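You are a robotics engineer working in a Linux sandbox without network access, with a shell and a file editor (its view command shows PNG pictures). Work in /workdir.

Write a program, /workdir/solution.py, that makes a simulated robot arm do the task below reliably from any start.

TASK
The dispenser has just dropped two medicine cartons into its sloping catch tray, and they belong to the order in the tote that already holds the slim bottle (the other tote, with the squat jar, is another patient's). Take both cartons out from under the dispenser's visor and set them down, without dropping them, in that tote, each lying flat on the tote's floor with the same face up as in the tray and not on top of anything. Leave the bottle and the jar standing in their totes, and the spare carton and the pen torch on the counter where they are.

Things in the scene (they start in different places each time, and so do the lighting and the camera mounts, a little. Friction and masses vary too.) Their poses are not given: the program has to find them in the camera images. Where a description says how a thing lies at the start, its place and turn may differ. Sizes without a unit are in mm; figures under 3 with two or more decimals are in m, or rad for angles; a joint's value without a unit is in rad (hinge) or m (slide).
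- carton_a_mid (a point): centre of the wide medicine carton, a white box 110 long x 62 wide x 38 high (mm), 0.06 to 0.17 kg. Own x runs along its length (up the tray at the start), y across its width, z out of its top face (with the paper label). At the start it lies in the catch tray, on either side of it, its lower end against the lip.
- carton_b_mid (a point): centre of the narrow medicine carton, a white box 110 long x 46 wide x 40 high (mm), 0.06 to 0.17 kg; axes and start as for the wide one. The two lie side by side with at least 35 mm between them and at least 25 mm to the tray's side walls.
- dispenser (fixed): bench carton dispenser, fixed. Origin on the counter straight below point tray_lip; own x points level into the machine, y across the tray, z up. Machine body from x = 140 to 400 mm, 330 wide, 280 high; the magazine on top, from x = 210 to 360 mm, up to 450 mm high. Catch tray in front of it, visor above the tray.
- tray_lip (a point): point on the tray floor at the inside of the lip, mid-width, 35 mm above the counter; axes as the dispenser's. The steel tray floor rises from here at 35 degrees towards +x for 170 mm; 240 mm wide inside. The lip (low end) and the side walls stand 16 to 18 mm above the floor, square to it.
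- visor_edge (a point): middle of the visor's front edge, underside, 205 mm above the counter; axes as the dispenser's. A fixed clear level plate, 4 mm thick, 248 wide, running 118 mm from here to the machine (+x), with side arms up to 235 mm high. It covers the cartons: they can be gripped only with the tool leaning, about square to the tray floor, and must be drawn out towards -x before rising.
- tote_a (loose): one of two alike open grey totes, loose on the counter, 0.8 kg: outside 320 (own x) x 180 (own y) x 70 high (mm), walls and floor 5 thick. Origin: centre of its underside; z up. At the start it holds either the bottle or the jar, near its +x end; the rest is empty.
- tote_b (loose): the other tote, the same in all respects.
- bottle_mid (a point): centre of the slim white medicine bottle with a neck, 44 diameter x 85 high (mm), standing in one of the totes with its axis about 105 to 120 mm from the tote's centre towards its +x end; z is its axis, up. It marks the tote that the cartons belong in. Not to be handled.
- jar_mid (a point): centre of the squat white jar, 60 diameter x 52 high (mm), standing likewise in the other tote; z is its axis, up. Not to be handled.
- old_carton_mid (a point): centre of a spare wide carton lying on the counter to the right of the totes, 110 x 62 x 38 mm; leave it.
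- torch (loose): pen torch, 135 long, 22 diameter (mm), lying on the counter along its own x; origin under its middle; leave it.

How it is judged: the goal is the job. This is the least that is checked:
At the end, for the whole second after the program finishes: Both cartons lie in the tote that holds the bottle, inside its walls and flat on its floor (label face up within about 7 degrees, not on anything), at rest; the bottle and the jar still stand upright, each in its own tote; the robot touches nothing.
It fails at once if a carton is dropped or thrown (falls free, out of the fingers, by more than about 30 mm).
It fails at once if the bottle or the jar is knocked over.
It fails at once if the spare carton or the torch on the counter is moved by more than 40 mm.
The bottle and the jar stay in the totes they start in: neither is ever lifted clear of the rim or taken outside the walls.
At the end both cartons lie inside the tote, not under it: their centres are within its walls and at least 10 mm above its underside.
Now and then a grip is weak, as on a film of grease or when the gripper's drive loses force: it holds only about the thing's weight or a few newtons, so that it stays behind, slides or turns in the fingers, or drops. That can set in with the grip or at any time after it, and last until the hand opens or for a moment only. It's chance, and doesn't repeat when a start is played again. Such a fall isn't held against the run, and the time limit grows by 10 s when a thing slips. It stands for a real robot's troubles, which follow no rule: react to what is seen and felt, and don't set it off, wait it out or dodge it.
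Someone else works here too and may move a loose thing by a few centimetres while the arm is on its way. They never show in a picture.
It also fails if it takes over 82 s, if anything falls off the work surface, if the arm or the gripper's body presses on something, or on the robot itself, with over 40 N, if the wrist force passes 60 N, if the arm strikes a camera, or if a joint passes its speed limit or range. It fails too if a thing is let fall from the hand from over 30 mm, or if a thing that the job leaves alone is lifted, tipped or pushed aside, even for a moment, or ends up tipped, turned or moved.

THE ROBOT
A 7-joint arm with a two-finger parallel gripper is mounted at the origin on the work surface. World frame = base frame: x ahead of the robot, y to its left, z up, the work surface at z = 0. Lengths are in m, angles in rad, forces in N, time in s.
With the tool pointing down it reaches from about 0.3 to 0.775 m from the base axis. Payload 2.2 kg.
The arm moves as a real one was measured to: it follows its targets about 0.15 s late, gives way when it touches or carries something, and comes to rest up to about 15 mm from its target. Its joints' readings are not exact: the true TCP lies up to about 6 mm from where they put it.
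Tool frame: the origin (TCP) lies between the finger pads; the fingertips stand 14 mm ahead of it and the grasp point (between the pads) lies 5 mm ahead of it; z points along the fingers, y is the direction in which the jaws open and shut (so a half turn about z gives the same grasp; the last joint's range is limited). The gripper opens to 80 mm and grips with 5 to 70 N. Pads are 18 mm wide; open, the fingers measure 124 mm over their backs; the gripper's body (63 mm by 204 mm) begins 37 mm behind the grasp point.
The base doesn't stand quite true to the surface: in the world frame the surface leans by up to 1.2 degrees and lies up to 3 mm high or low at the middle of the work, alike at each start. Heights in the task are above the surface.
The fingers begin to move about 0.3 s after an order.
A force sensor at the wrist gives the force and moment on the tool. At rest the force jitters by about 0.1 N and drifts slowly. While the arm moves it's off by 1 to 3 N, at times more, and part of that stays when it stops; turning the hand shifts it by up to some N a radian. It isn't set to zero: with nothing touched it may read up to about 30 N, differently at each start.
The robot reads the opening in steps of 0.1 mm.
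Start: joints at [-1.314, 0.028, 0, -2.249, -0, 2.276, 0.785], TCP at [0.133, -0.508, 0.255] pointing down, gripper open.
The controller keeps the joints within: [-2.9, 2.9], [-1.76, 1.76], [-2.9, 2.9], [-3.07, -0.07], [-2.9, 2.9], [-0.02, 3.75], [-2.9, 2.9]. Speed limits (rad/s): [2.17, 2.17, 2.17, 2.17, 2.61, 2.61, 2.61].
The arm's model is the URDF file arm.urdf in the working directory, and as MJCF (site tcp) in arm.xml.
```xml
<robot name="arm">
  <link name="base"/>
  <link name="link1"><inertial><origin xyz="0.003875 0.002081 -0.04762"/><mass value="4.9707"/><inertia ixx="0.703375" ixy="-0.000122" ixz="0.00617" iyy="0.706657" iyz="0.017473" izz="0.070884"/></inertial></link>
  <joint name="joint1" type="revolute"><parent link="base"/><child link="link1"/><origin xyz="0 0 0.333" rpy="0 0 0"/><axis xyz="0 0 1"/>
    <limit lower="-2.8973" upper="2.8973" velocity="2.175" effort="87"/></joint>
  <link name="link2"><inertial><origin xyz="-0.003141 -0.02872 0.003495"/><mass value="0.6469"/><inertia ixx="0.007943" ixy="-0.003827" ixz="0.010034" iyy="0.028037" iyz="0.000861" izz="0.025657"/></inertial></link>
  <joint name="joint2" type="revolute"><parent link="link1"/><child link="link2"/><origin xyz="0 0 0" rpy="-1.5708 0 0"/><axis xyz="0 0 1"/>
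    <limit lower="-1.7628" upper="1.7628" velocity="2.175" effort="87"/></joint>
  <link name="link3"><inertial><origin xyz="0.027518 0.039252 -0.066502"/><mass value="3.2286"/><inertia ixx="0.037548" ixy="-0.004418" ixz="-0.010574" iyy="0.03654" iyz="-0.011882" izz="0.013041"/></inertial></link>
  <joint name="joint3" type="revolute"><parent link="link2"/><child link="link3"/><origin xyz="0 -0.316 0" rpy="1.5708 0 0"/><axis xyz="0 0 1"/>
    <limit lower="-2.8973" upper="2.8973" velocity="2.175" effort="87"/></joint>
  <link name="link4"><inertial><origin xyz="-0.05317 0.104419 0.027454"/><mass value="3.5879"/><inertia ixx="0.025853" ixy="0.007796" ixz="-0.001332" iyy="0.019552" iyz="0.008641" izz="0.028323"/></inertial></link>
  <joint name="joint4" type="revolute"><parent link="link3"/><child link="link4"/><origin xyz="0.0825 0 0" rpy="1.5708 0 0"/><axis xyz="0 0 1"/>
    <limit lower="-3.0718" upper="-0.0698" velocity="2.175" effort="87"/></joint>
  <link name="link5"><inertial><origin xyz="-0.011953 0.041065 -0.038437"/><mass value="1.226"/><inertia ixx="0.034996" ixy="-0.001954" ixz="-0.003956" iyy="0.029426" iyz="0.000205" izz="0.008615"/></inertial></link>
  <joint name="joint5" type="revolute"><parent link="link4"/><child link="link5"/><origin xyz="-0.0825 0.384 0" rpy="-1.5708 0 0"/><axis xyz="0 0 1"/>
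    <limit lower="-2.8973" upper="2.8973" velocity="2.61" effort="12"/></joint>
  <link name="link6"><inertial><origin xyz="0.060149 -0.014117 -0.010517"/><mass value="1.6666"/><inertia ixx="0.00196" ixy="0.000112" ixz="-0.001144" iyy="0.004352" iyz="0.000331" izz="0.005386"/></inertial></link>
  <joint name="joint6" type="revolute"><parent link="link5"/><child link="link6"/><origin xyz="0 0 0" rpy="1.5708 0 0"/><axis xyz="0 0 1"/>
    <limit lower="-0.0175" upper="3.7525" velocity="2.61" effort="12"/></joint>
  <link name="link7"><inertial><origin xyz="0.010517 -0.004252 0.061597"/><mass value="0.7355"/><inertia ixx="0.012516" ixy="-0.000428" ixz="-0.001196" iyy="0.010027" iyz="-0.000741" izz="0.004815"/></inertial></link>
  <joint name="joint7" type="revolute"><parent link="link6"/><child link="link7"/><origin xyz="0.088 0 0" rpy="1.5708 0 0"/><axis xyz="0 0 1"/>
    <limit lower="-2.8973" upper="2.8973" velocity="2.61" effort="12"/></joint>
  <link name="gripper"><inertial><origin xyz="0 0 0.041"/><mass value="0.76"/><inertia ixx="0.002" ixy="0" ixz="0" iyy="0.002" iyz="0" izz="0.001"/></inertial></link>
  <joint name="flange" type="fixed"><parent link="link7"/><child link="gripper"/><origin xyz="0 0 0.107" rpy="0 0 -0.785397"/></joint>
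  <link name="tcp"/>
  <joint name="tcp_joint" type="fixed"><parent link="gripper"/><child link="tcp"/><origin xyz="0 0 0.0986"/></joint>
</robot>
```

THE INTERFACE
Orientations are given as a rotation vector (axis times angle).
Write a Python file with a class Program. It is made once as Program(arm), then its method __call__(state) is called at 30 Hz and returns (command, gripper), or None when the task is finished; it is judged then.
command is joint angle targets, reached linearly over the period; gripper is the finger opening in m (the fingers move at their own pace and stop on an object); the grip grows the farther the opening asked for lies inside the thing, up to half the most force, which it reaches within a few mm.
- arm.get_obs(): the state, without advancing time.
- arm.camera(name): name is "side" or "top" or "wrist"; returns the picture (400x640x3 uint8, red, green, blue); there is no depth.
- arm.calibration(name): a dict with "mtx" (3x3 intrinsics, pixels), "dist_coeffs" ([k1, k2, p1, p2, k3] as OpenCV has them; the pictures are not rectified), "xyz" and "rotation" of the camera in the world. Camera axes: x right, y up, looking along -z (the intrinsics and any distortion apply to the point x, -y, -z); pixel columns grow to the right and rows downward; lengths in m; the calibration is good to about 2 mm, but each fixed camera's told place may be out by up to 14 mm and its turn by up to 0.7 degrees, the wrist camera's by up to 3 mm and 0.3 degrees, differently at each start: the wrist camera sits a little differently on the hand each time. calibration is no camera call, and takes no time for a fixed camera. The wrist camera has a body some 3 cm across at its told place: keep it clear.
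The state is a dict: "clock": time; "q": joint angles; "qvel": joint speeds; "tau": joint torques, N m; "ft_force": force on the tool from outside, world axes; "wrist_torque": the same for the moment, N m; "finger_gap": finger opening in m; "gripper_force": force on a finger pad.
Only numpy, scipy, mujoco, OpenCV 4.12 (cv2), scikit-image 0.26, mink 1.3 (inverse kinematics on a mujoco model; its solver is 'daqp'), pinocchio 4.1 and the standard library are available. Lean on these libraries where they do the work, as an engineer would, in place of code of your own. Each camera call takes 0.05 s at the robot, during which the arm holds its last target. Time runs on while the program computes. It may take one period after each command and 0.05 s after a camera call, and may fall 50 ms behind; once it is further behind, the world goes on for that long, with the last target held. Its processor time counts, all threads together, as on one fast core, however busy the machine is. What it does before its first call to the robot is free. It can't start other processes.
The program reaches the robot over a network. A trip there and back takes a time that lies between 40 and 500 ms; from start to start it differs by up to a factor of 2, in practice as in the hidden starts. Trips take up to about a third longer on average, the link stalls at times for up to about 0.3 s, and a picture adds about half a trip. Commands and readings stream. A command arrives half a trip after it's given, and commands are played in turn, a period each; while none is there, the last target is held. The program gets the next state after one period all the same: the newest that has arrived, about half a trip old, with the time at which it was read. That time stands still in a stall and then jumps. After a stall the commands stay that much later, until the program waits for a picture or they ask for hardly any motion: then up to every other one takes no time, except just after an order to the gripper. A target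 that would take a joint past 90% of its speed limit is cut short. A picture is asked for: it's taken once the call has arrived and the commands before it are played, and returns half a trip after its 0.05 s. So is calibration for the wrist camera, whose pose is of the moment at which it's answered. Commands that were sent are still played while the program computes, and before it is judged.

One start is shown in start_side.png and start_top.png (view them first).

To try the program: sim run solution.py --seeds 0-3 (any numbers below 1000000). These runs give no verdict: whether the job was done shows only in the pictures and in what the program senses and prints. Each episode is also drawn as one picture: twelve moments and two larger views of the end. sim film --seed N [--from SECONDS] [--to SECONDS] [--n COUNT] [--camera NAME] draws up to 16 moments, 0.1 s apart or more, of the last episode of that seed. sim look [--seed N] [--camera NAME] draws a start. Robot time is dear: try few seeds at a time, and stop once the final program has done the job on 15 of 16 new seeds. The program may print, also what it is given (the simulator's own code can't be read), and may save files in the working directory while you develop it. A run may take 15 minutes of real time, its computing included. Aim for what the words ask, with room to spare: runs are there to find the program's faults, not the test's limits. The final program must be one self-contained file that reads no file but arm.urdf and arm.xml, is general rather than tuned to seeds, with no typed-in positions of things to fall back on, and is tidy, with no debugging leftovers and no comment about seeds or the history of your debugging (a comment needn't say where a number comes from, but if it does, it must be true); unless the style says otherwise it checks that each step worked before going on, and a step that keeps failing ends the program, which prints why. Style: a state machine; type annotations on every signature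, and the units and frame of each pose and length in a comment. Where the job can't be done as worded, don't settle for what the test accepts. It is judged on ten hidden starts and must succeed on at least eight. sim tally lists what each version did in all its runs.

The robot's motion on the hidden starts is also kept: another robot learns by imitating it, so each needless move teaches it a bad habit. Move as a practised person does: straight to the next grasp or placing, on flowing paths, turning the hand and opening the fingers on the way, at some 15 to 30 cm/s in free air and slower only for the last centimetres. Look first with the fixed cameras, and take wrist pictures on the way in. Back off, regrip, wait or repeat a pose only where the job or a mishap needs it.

View /workdir/start_side.png

View /workdir/start_top.png

```bash
cd /workdir; ls -la; cat arm.xml; sim --help; nproc; python3 --version
```

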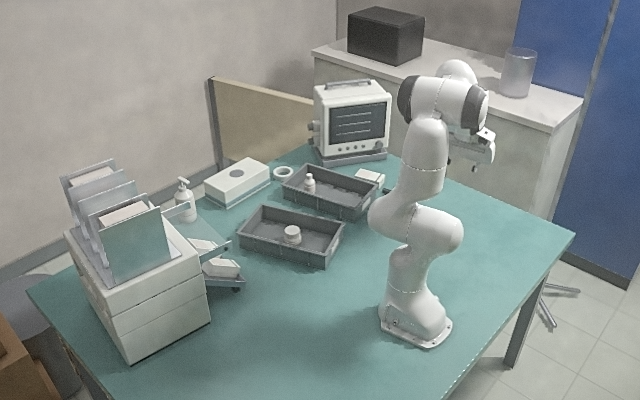

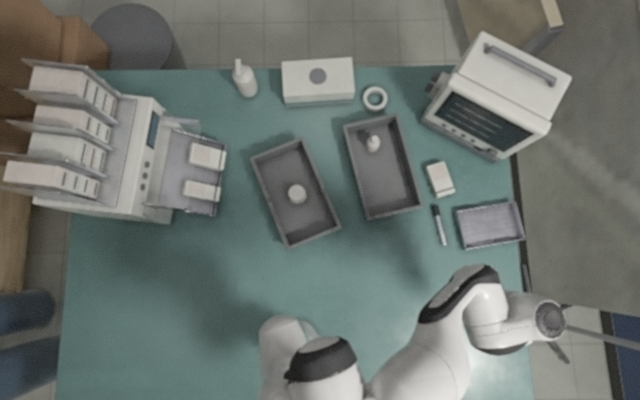

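```text
total 684
drwxr-xr-x  3 agent agent   4096 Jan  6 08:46 .
drwxr-xr-x 23 root  root    4096 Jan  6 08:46 ..
-rw-r--r--  1 agent agent   3571 Jan  1  1970 arm.urdf
-rw-r--r--  1 agent agent   2543 Jan  1  1970 arm.xml
drwxr-xr-x  2 agent agent   4096 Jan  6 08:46 pics
-rw-r--r--  1 agent agent 363658 Jan  1  1970 start_side.png
-rw-r--r--  1 agent agent 314207 Jan  1  1970 start_top.png
<mujoco model="arm">
  <compiler angle="radian" eulerseq="XYZ"/>
  <worldbody>
    <body name="link1" pos="0 0 0.333" euler="0 0 0">
      <joint name="joint1" axis="0 0 1" range="-2.8973 2.8973" armature="0.135"/>
      <inertial pos="0.003875 0.002081 -0.04762" mass="4.9707" fullinertia="0.703375 0.706657 0.070884 -0.000122 0.00617 0.017473"/>
      <body name="link2" pos="0 0 0" euler="-1.5708 0 0">
        <joint name="joint2" axis="0 0 1" range="-1.7628 1.7628" armature="0.271"/>
        <inertial pos="-0.003141 -0.02872 0.003495" mass="0.6469" fullinertia="0.007943 0.028037 0.025657 -0.003827 0.010034 0.000861"/>
        <body name="link3" pos="0 -0.316 0" euler="1.5708 0 0">
          <joint name="joint3" axis="0 0 1" range="-2.8973 2.8973" armature="0.0984"/>
          <inertial pos="0.027518 0.039252 -0.066502" mass="3.2286" fullinertia="0.037548 0.03654 0.013041 -0.004418 -0.010574 -0.011882"/>
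          <body name="link4" pos="0.0825 0 0" euler="1.5708 0 0">
            <joint name="joint4" axis="0 0 1" range="-3.0718 -0.0698" armature="0.0771"/>
            <inertial pos="-0.05317 0.104419 0.027454" mass="3.5879" fullinertia="0.025853 0.019552 0.028323 0.007796 -0.001332 0.008641"/>
            <body name="link5" pos="-0.0825 0.384 0" euler="-1.5708 0 0">
              <joint name="joint5" axis="0 0 1" range="-2.8973 2.8973" armature="0.0378"/>
              <inertial pos="-0.011953 0.041065 -0.038437" mass="1.226" fullinertia="0.034996 0.029426 0.008615 -0.001954 -0.003956 0.000205"/>
              <body name="link6" pos="0 0 0" euler="1.5708 0 0">
                <joint name="joint6" axis="0 0 1" range="-0.0175 3.7525" armature="0.0402"/>
                <inertial pos="0.060149 -0.014117 -0.010517" mass="1.6666" fullinertia="0.00196 0.004352 0.005386 0.000112 -0.001144 0.000331"/>
                <body name="link7" pos="0.088 0 0" euler="1.5708 0 0">
                  <joint name="joint7" axis="0 0 1" range="-2.8973 2.8973" armature="0.0228"/>
                  <inertial pos="0.010517 -0.004252 0.061597" mass="0.7355" fullinertia="0.012516 0.010027 0.004815 -0.000428 -0.001196 -0.000741"/>
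                  <body name="gripper" pos="0 0 0.107" euler="0 0 -0.785397">
                    <inertial pos="0 0 0.041" mass="0.76" diaginertia="0.002 0.002 0.001"/>
                    <site name="tcp" pos="0 0 0.0986"/>
                  </body>
                </body>
              </body>
            </body>
          </body>
        </body>
      </body>
    </body>
  </worldbody>
</mujoco>usage: sim [-h] {run,look,film,tally} ...

positional arguments:
  {run,look,film,tally}

options:
  -h, --help            show this help message and exit
4
Python 3.13.15
```

```bash
cd /workdir; for c in run look film tally; do sim $c --help; done; ls pics; sim look --seed 1; sim look --seed 2 --camera wrist; ls pics
```

```text
usage: sim run [-h] [--seeds SEEDS] [--film] program

positional arguments:
  program

options:
  -h, --help     show this help message and exit
  --seeds SEEDS
  --film
usage: sim look [-h] [--seed SEED] [--camera CAMERA]

options:
  -h, --help       show this help message and exit
  --seed SEED
  --camera CAMERA
usage: sim film [-h] [--seed SEED] [--from START] [--to STOP] [--n N]
                [--camera CAMERA]

options:
  -h, --help       show this help message and exit
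  --seed SEED
  --from START
  --to STOP
  --n N
  --camera CAMERA
usage: sim tally [-h] [program]

positional arguments:
  program

options:
  -h, --help  show this help message and exit
picture: /workdir/pics/look_1.png
picture: /workdir/pics/look_2.png
look_1.png
look_2.png
```

View /workdir/pics/look_1.png

View /workdir/pics/look_2.png

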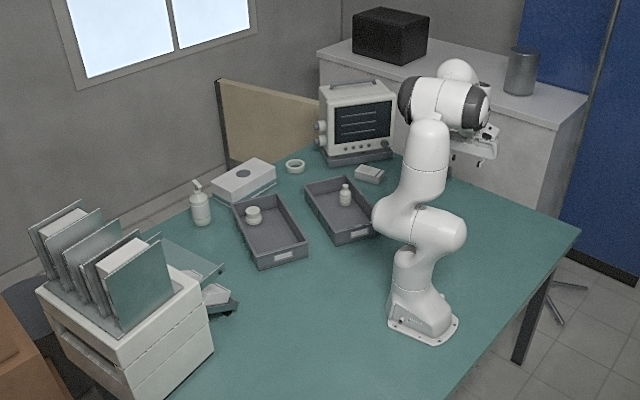

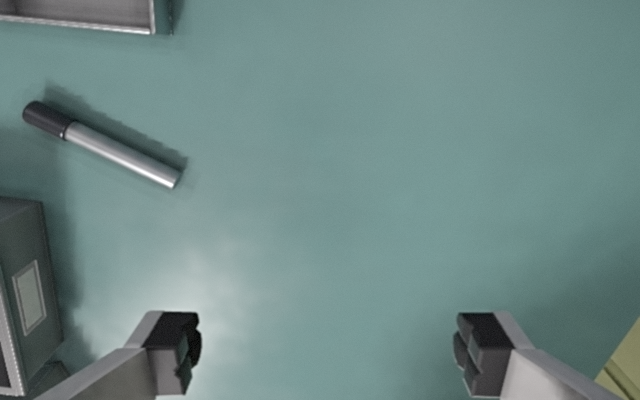

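```bash
cd /workdir; mkdir -p data dev; cat > dev/grab.py <<'E'
import numpy as np, pickle, time, os, glob
class Program:
    def __init__(s, arm):
        s.arm=arm
    def __call__(s, st):
        d={'st':st}
        for c in ('top','side','wrist'):
            t=s.arm.get_obs()['clock']
            d[c]=s.arm.camera(c); d[c+'_cal']=s.arm.calibration(c)
            print(c,t,s.arm.get_obs()['clock'])
        n=len(glob.glob('/workdir/data/start_*.pkl'))
        if n==0: print(st,{k:v for k,v in d.items() if 'cal' in k})
        pickle.dump(d,open('/workdir/data/start_%d.pkl'%time.time_ns(),'wb'))
        return None
E
time sim run dev/grab.py --seeds 0-11; ls data pics
```

```text
seed 0: ran (1.86 s)
  peaks (forces smoothed over 0.04 s; joint_speed as a share of its limit): {'wrist_N': 0.08, 'joint_speed': 0.0}
  printed:
    top 0.0 0.125
    side 0.125 0.2667
    wrist 0.2667 0.525
seed 1: ran (1.8 s)
  peaks (forces smoothed over 0.04 s; joint_speed as a share of its limit): {'wrist_N': 0.08, 'joint_speed': 0.0}
  printed:
    top 0.0 0.1167
    side 0.1167 0.2583
    wrist 0.2583 0.4583
    {'clock': 0.0, 'q': array([-1.31409593e+00,  3.15755170e-02,  1.04555455e-04, -2.24818959e+00,
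            6.71253629e-06,  2.27636290e+00,  7.85389920e-01]), 'qvel': array([-0.00068215, -0.00070595,  0.00070534,  0.00020737,  0.00040886,
            0.00146181,  0.00033236]), 'tau': array([ 2.52167284e-02, -2.99425228e+01,  7.09329980e-02,  2.15309948e+01,
            4.88083107e-01,  2.43289910e+00, -4.05082145e-02]), 'ft_force': array([  2.02123698, -12.77261223,  -5.80837563]), 'wrist_torque': array([ 0.02855638, -0.02143629,  0.04644314]), 'gripper_force': 0.0, 'finger_gap': 0.080464} {'top_cal': {'mtx': array([[373.28362884,   0.        , 321.72939311],
           [  0.        , 373.28362884, 203.29696434],
           [  0.        ,   0.        ,   1.        ]]), 'dist_coeffs': array([0.023325, 0.      , 0.      , 0.      , 0.      ]), 'xyz': array([ 0.22730086, -0.10071816,  1.2807016 ]), 'rotation': array([ 0.1580559 , -0.13062462, -1.58727554])}, 'side_cal': {'mtx': array([[511.78220997,   0.        , 319.82616092],
           [  0.        , 511.78220997, 202.64446842],
           [  0.        ,   0.        ,   1.        ]]), 'dist_coeffs': array([-0.06611782,  0.        ,  0.        ,  0.        ,  0.        ]), 'xyz': array([-0.5501794 ,  0.93426291,  1.17189472]), 'rotation': array([ 0.45748964, -1.10003394, -2.17975903])}, 'wrist_cal': {'mtx': array([[366.02753297,   0.        , 320.10445145],
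           [  0.        , 366.02753297, 192.70449575],
           [  0.        ,   0.        ,   1.        ]]), 'dist_coeffs': array([-0.00166684,  0.        ,  0.        ,  0.        ,  0.        ]), 'xyz': array([ 0.15626334, -0.5845613 ,  0.33140047]), 'rotation': array([-0.072012  ,  0.54127382, -2.836917  ])}}
seed 2: ran (1.8 s)
  peaks (forces smoothed over 0.04 s; joint_speed as a share of its limit): {'wrist_N': 0.08, 'joint_speed': 0.0}
  printed:
    top 0.0 0.1083
    side 0.1083 0.2583
    wrist 0.2583 0.4667
seed 3: ran (1.68 s)
  peaks (forces smoothed over 0.04 s; joint_speed as a share of its limit): {'wrist_N': 0.08, 'joint_speed': 0.0}
  printed:
    top 0.0 0.1
    side 0.1 0.2083
    wrist 0.2083 0.3667
seed 4: ran (1.71 s)
  peaks (forces smoothed over 0.04 s; joint_speed as a share of its limit): {'wrist_N': 0.08, 'joint_speed': 0.0}
  printed:
    top 0.0 0.0917
    side 0.0917 0.225
    wrist 0.225 0.3833
seed 5: ran (1.68 s)
  peaks (forces smoothed over 0.04 s; joint_speed as a share of its limit): {'wrist_N': 0.08, 'joint_speed': 0.0}
  printed:
    top 0.0 0.0917
    side 0.0917 0.2
    wrist 0.2 0.3667
seed 6: ran (1.7 s)
  peaks (forces smoothed over 0.04 s; joint_speed as a share of its limit): {'wrist_N': 0.08, 'joint_speed': 0.0}
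  printed:
    top 0.0 0.1
    side 0.1 0.2083
    wrist 0.2083 0.3833
seed 7: ran (1.69 s)
  peaks (forces smoothed over 0.04 s; joint_speed as a share of its limit): {'wrist_N': 0.08, 'joint_speed': 0.0}
  printed:
    top 0.0 0.1
    side 0.1 0.2083
    wrist 0.2083 0.375
seed 8: ran (1.79 s)
  peaks (forces smoothed over 0.04 s; joint_speed as a share of its limit): {'wrist_N': 0.08, 'joint_speed': 0.0}
  printed:
    top 0.0 0.125
    side 0.125 0.2583
    wrist 0.2583 0.4667
seed 9: ran (1.79 s)
  peaks (forces smoothed over 0.04 s; joint_speed as a share of its limit): {'wrist_N': 0.08, 'joint_speed': 0.0}
  printed:
    top 0.0 0.1167
    side 0.1167 0.2417
    wrist 0.2417 0.4583
seed 10: ran (1.69 s)
  peaks (forces smoothed over 0.04 s; joint_speed as a share of its limit): {'wrist_N': 0.08, 'joint_speed': 0.0}
  printed:
    top 0.0 0.1
    side 0.1 0.2083
    wrist 0.2083 0.375
seed 11: ran (1.68 s)
  peaks (forces smoothed over 0.04 s; joint_speed as a share of its limit): {'wrist_N': 0.08, 'joint_speed': 0.0}
  printed:
    top 0.0 0.0917
    side 0.0917 0.2083
    wrist 0.2083 0.3667
12 run
data:
start_1799225329832479996.pkl
start_1799225329843813124.pkl
start_1799225330219405353.pkl
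start_1799225330221491224.pkl
start_1799225332983465350.pkl
start_1799225333028002001.pkl
start_1799225333304345809.pkl
start_1799225333309807673.pkl
start_1799225335994186923.pkl
start_1799225336367486390.pkl
start_1799225336386769974.pkl
start_1799225336434050448.pkl

pics:
look_1.png
look_2.png

real	0m9.562s
user	0m0.020s
sys	0m0.008s
```

```bash
cd /workdir; cat > dev/mont.py <<'E'
import pickle,glob,cv2,numpy as np
from scipy.spatial.transform import Rotation as R
D=[pickle.load(open(f,'rb')) for f in sorted(glob.glob('data/start_*.pkl'))]
for c in ('top','side'):
    ims=[d[c][:,:,::-1] for d in D]
    cv2.imwrite(f'pics/m_{c}.png',np.vstack([np.hstack(ims[i:i+3]) for i in range(0,12,3)]))
np.set_printoptions(precision=4,suppress=True,linewidth=200)
for c in ('top','side','wrist'):
  for d in D:
    k=d[c+'_cal'];print(c,k['xyz'],k['rotation'],k['mtx'][0,0],k['mtx'][:2,2],k['dist_coeffs'][0])
E
python3 dev/mont.py
```

View /workdir/pics/m_top.png

View /workdir/pics/m_side.png

```text
top [ 0.2273 -0.1007  1.2807] [ 0.1581 -0.1306 -1.5873] 373.2836288423784 [321.7294 203.297 ] 0.023325003856764042
top [ 0.2458 -0.0877  1.295 ] [ 0.1311 -0.1542 -1.5515] 373.2836288423784 [321.7294 203.297 ] 0.023325003856764042
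top [ 0.2546 -0.1142  1.2658] [ 0.1428 -0.1314 -1.5801] 373.2836288423784 [321.7294 203.297 ] 0.023325003856764042
top [ 0.2579 -0.104   1.294 ] [ 0.1268 -0.1055 -1.5451] 373.2836288423784 [321.7294 203.297 ] 0.023325003856764042
top [ 0.2414 -0.0914  1.2706] [ 0.1285 -0.1425 -1.5873] 373.2836288423784 [321.7294 203.297 ] 0.023325003856764042
top [ 0.23   -0.115   1.2804] [ 0.1642 -0.1252 -1.5617] 373.2836288423784 [321.7294 203.297 ] 0.023325003856764042
top [ 0.265  -0.1155  1.2785] [ 0.1292 -0.1241 -1.5515] 373.2836288423784 [321.7294 203.297 ] 0.023325003856764042
top [ 0.222  -0.1142  1.2667] [ 0.1712 -0.1335 -1.5344] 373.2836288423784 [321.7294 203.297 ] 0.023325003856764042
top [ 0.2469 -0.0996  1.2893] [ 0.1515 -0.1423 -1.5965] 373.2836288423784 [321.7294 203.297 ] 0.023325003856764042
top [ 0.2632 -0.0987  1.2832] [ 0.1108 -0.14   -1.5454] 373.2836288423784 [321.7294 203.297 ] 0.023325003856764042
top [ 0.2341 -0.1118  1.2944] [ 0.1539 -0.1168 -1.5729] 373.2836288423784 [321.7294 203.297 ] 0.023325003856764042
top [ 0.2689 -0.1179  1.2923] [ 0.1112 -0.1007 -1.5464] 373.2836288423784 [321.7294 203.297 ] 0.023325003856764042
side [-0.5502  0.9343  1.1719] [ 0.4575 -1.1    -2.1798] 511.7822099698148 [319.8262 202.6445] -0.06611781927520835
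side [-0.5516  0.9429  1.1952] [ 0.4549 -1.0975 -2.1533] 511.7822099698148 [319.8262 202.6445] -0.06611781927520835
side [-0.55    0.9209  1.1564] [ 0.4361 -1.0963 -2.1408] 511.7822099698148 [319.8262 202.6445] -0.06611781927520835
side [-0.5706  0.9524  1.1612] [ 0.445  -1.1399 -2.1413] 511.7822099698148 [319.8262 202.6445] -0.06611781927520835
side [-0.5715  0.9301  1.1818] [ 0.4795 -1.1066 -2.1739] 511.7822099698148 [319.8262 202.6445] -0.06611781927520835
side [-0.5349  0.9042  1.1863] [ 0.4314 -1.0821 -2.1727] 511.7822099698148 [319.8262 202.6445] -0.06611781927520835
side [-0.5531  0.9288  1.176 ] [ 0.4381 -1.122  -2.1404] 511.7822099698148 [319.8262 202.6445] -0.06611781927520835
side [-0.5703  0.9209  1.1818] [ 0.4707 -1.0762 -2.1727] 511.7822099698148 [319.8262 202.6445] -0.06611781927520835
side [-0.5383  0.9398  1.1765] [ 0.4329 -1.084  -2.1372] 511.7822099698148 [319.8262 202.6445] -0.06611781927520835
side [-0.5375  0.9177  1.2005] [ 0.4366 -1.0989 -2.1631] 511.7822099698148 [319.8262 202.6445] -0.06611781927520835
side [-0.5402  0.9176  1.2076] [ 0.4451 -1.0689 -2.1671] 511.7822099698148 [319.8262 202.6445] -0.06611781927520835
side [-0.5334  0.9462  1.2009] [ 0.4221 -1.0891 -2.1462] 511.7822099698148 [319.8262 202.6445] -0.06611781927520835
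wrist [ 0.1563 -0.5846  0.3314] [-0.072   0.5413 -2.8369] 366.027532973125 [320.1045 192.7045] -0.0016668373103395067
wrist [ 0.1563 -0.5846  0.3314] [-0.072   0.5413 -2.8369] 366.027532973125 [320.1045 192.7045] -0.0016668373103395067
wrist [ 0.1563 -0.5846  0.3314] [-0.072   0.5413 -2.8369] 366.027532973125 [320.1045 192.7045] -0.0016668373103395067
wrist [ 0.1563 -0.5846  0.3314] [-0.072   0.5413 -2.8369] 366.027532973125 [320.1045 192.7045] -0.0016668373103395067
wrist [ 0.1563 -0.5846  0.3314] [-0.072   0.5413 -2.8369] 366.027532973125 [320.1045 192.7045] -0.0016668373103395067
wrist [ 0.1563 -0.5846  0.3314] [-0.072   0.5413 -2.8369] 366.027532973125 [320.1045 192.7045] -0.0016668373103395067
wrist [ 0.1563 -0.5846  0.3314] [-0.072   0.5413 -2.8369] 366.027532973125 [320.1045 192.7045] -0.0016668373103395067
wrist [ 0.1563 -0.5846  0.3314] [-0.072   0.5413 -2.8369] 366.027532973125 [320.1045 192.7045] -0.0016668373103395067
wrist [ 0.1563 -0.5846  0.3314] [-0.072   0.5413 -2.8369] 366.027532973125 [320.1045 192.7045] -0.0016668373103395067
wrist [ 0.1563 -0.5846  0.3314] [-0.072   0.5413 -2.8369] 366.027532973125 [320.1045 192.7045] -0.0016668373103395067
wrist [ 0.1563 -0.5846  0.3314] [-0.072   0.5413 -2.8369] 366.027532973125 [320.1045 192.7045] -0.0016668373103395067
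wrist [ 0.1563 -0.5846  0.3314] [-0.072   0.5413 -2.8369] 366.027532973125 [320.1045 192.7045] -0.0016668373103395067
```

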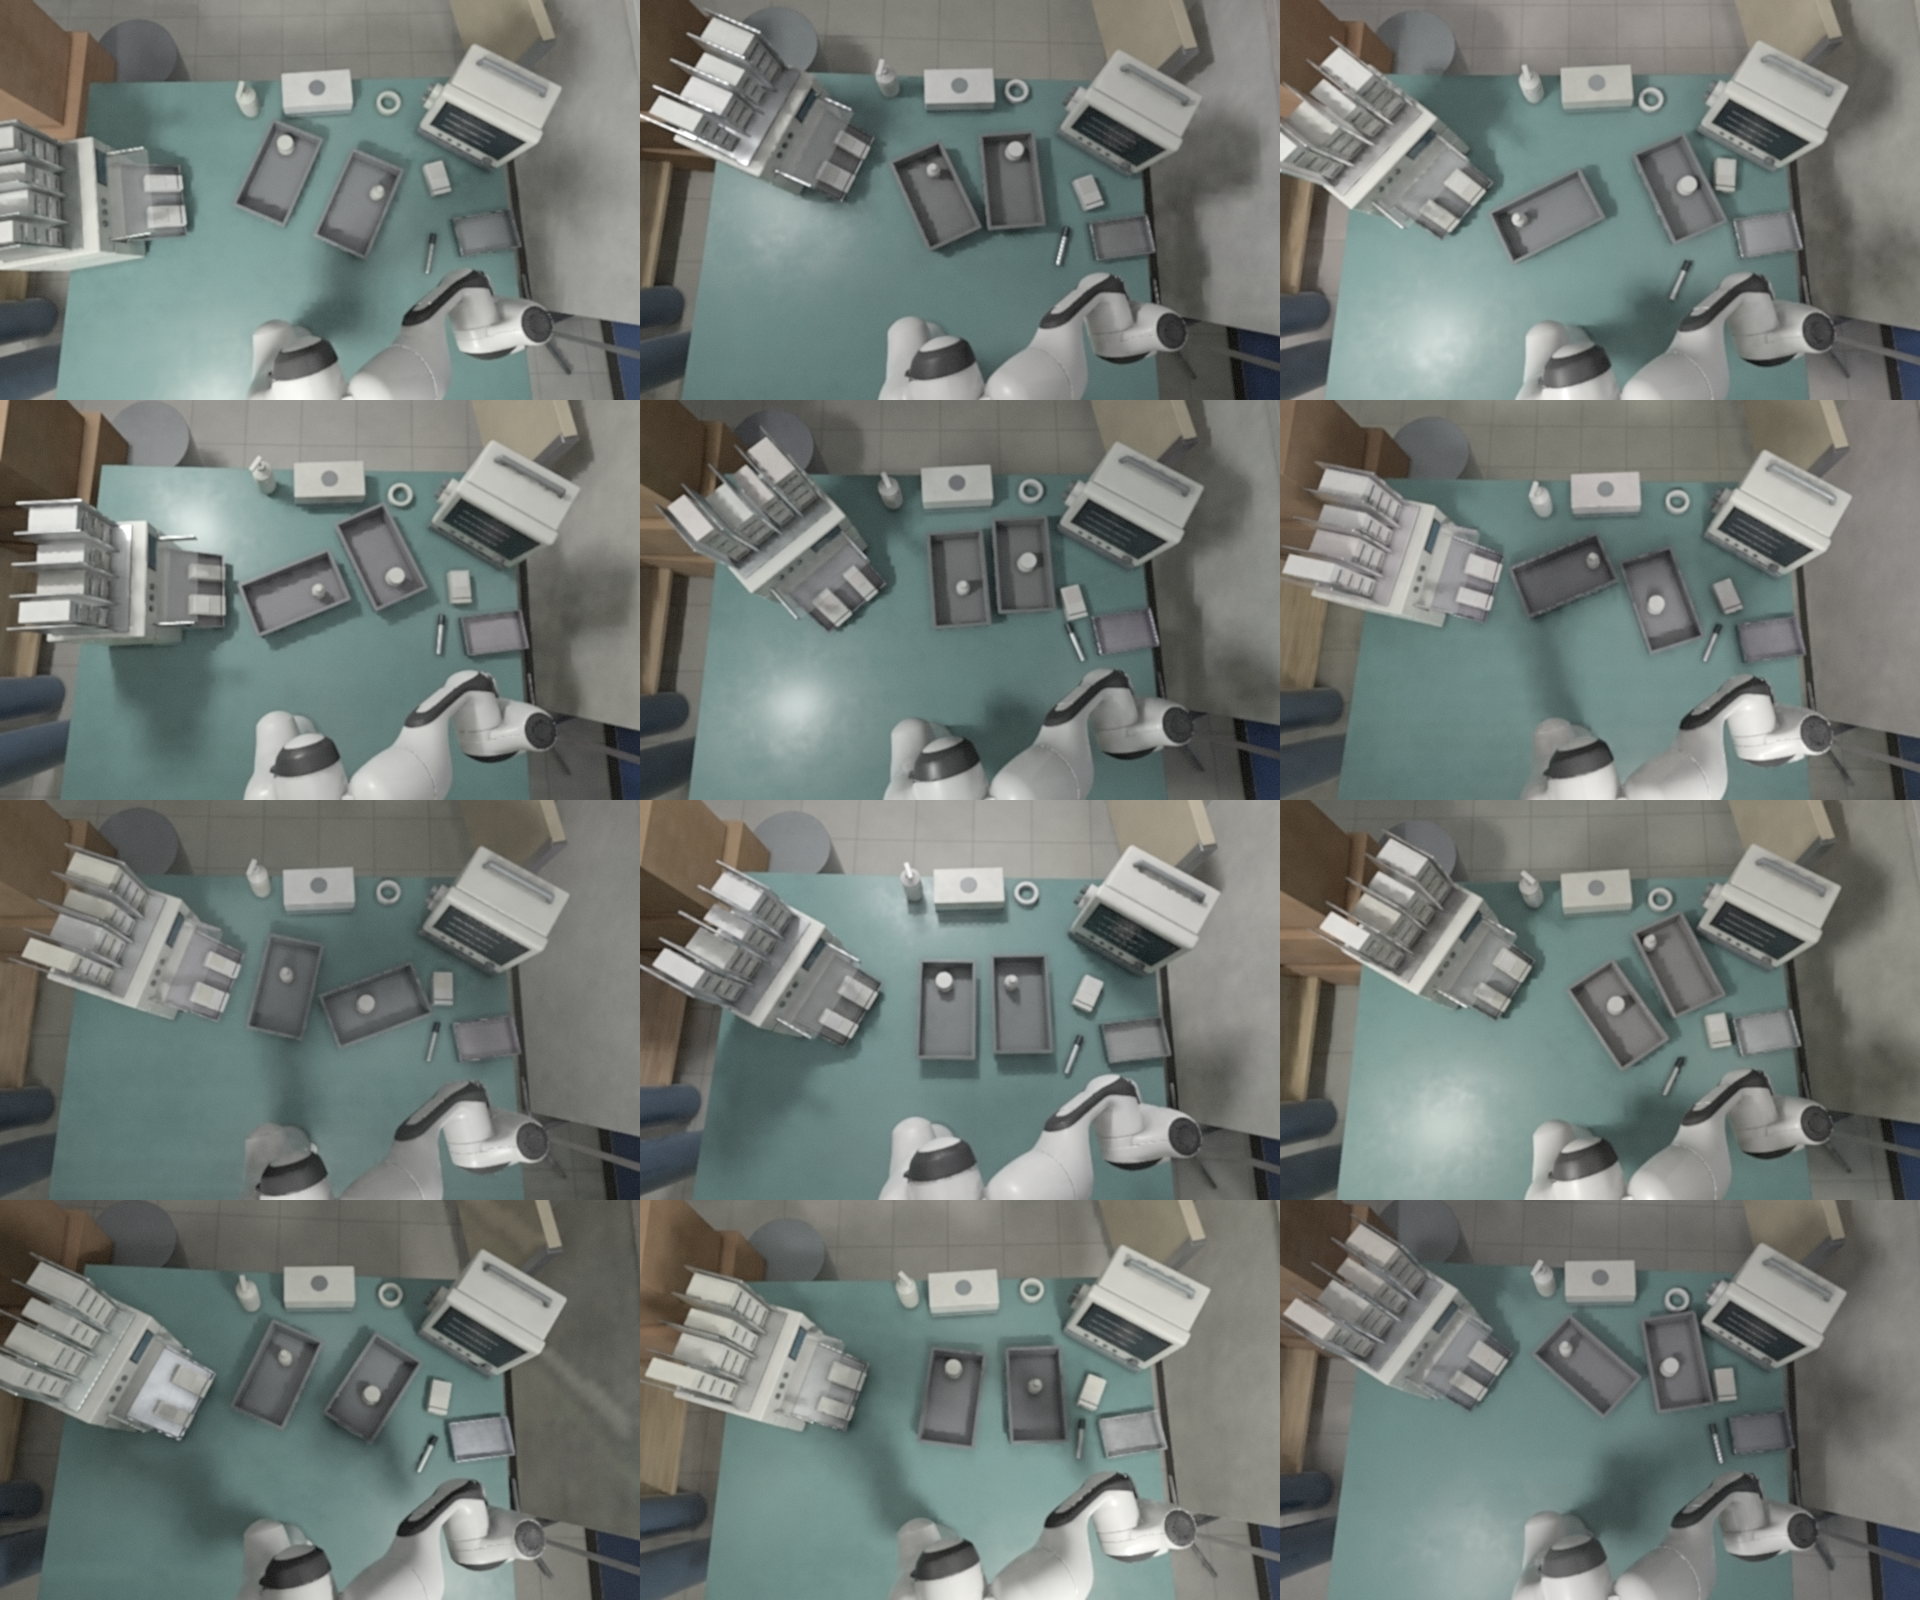

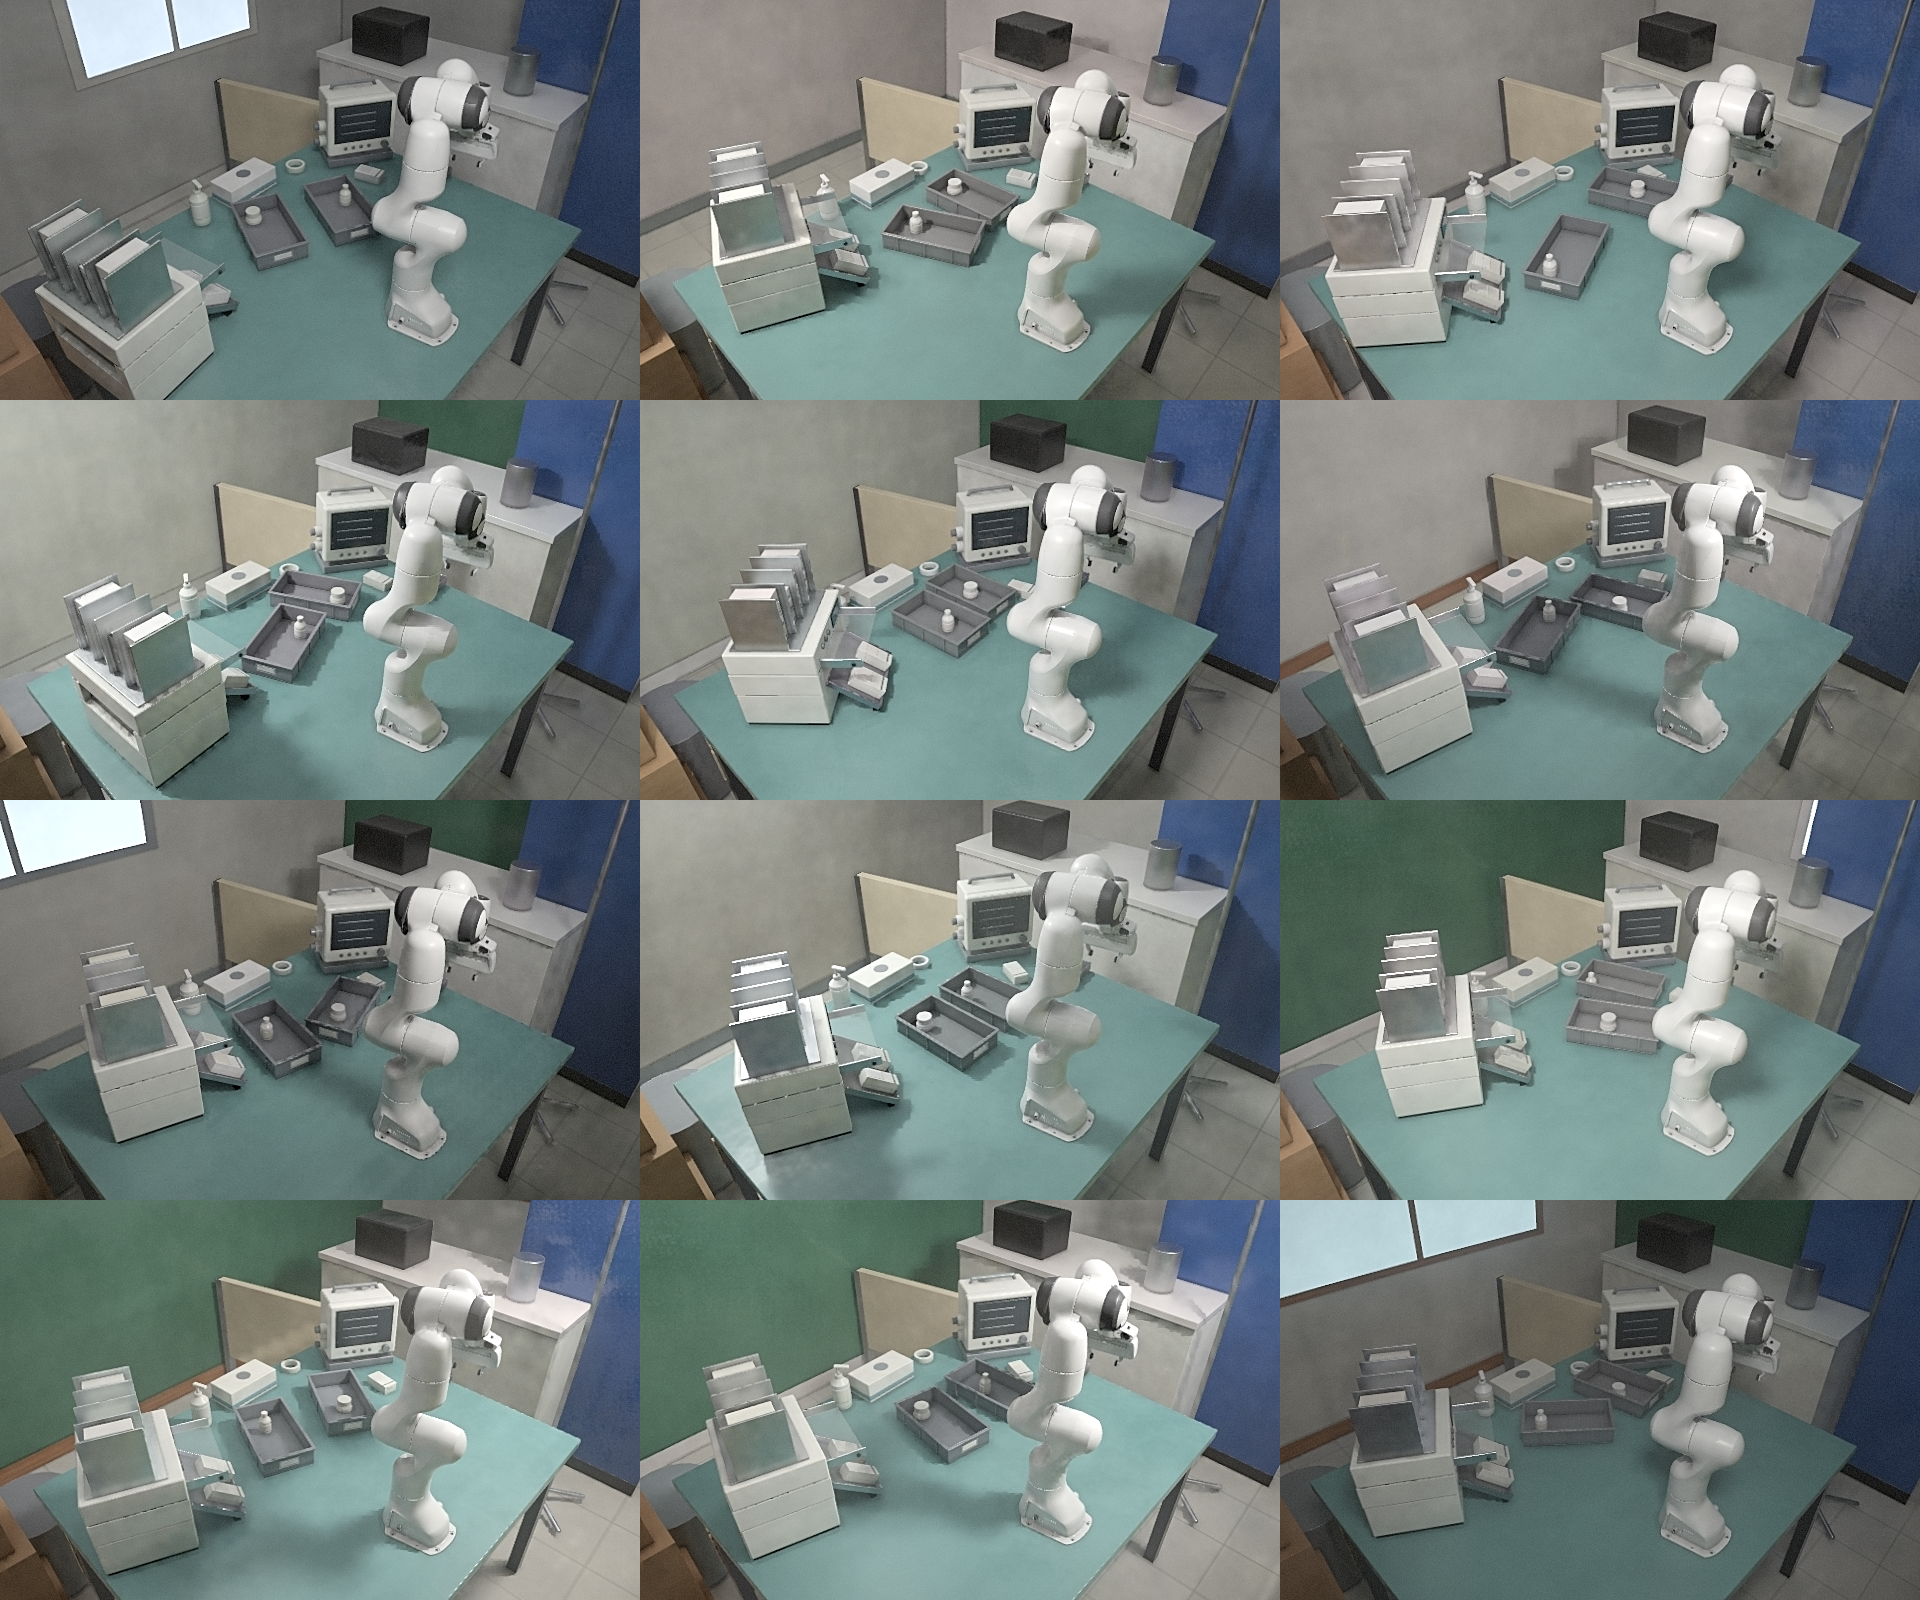

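```bash
cd /workdir; cat > dev/common.py <<'E'
import pickle,glob,cv2,numpy as np
from scipy.spatial.transform import Rotation as R
np.set_printoptions(precision=4,suppress=True,linewidth=200)
def starts(): return [pickle.load(open(f,'rb')) for f in sorted(glob.glob('/workdir/data/start_*.pkl'))]
def proj(cal,P):
    p=(P-cal['xyz'])@R.from_rotvec(cal['rotation']).as_matrix()
    x=p[...,0]/-p[...,2];y=p[...,1]/p[...,2];k=1+cal['dist_coeffs'][0]*(x*x+y*y)
    m=cal['mtx'];return np.stack([m[0,0]*x*k+m[0,2],m[1,1]*y*k+m[1,2]],-1)
def ortho(im,cal,z,x0,x1,y0,y1,res):
    X,Y=np.meshgrid(np.arange(x1,x0,-res),np.arange(y1,y0,-res),indexing='ij')
    uv=proj(cal,np.stack([X,Y,0*X+z],-1)).astype('f')
    return cv2.remap(im,uv[...,0],uv[...,1],cv2.INTER_CUBIC)
def tile(ims,n):
    ims=list(ims)
    while len(ims)%n: ims.append(ims[0]*0)
    return np.vstack([np.hstack(ims[i:i+n]) for i in range(0,len(ims),n)])
E
cat > dev/z.py <<'E'
from common import *
D=starts()
cv2.imwrite('pics/z.png',tile([ortho(d['top'],d['top_cal'],.07,.2,.85,-.5,.7,.0012)[:,:,::-1] for d in [D[i] for i in (0,2,4,5,9,10)]],2))
E
python3 dev/z.py
```

View /workdir/pics/z.png

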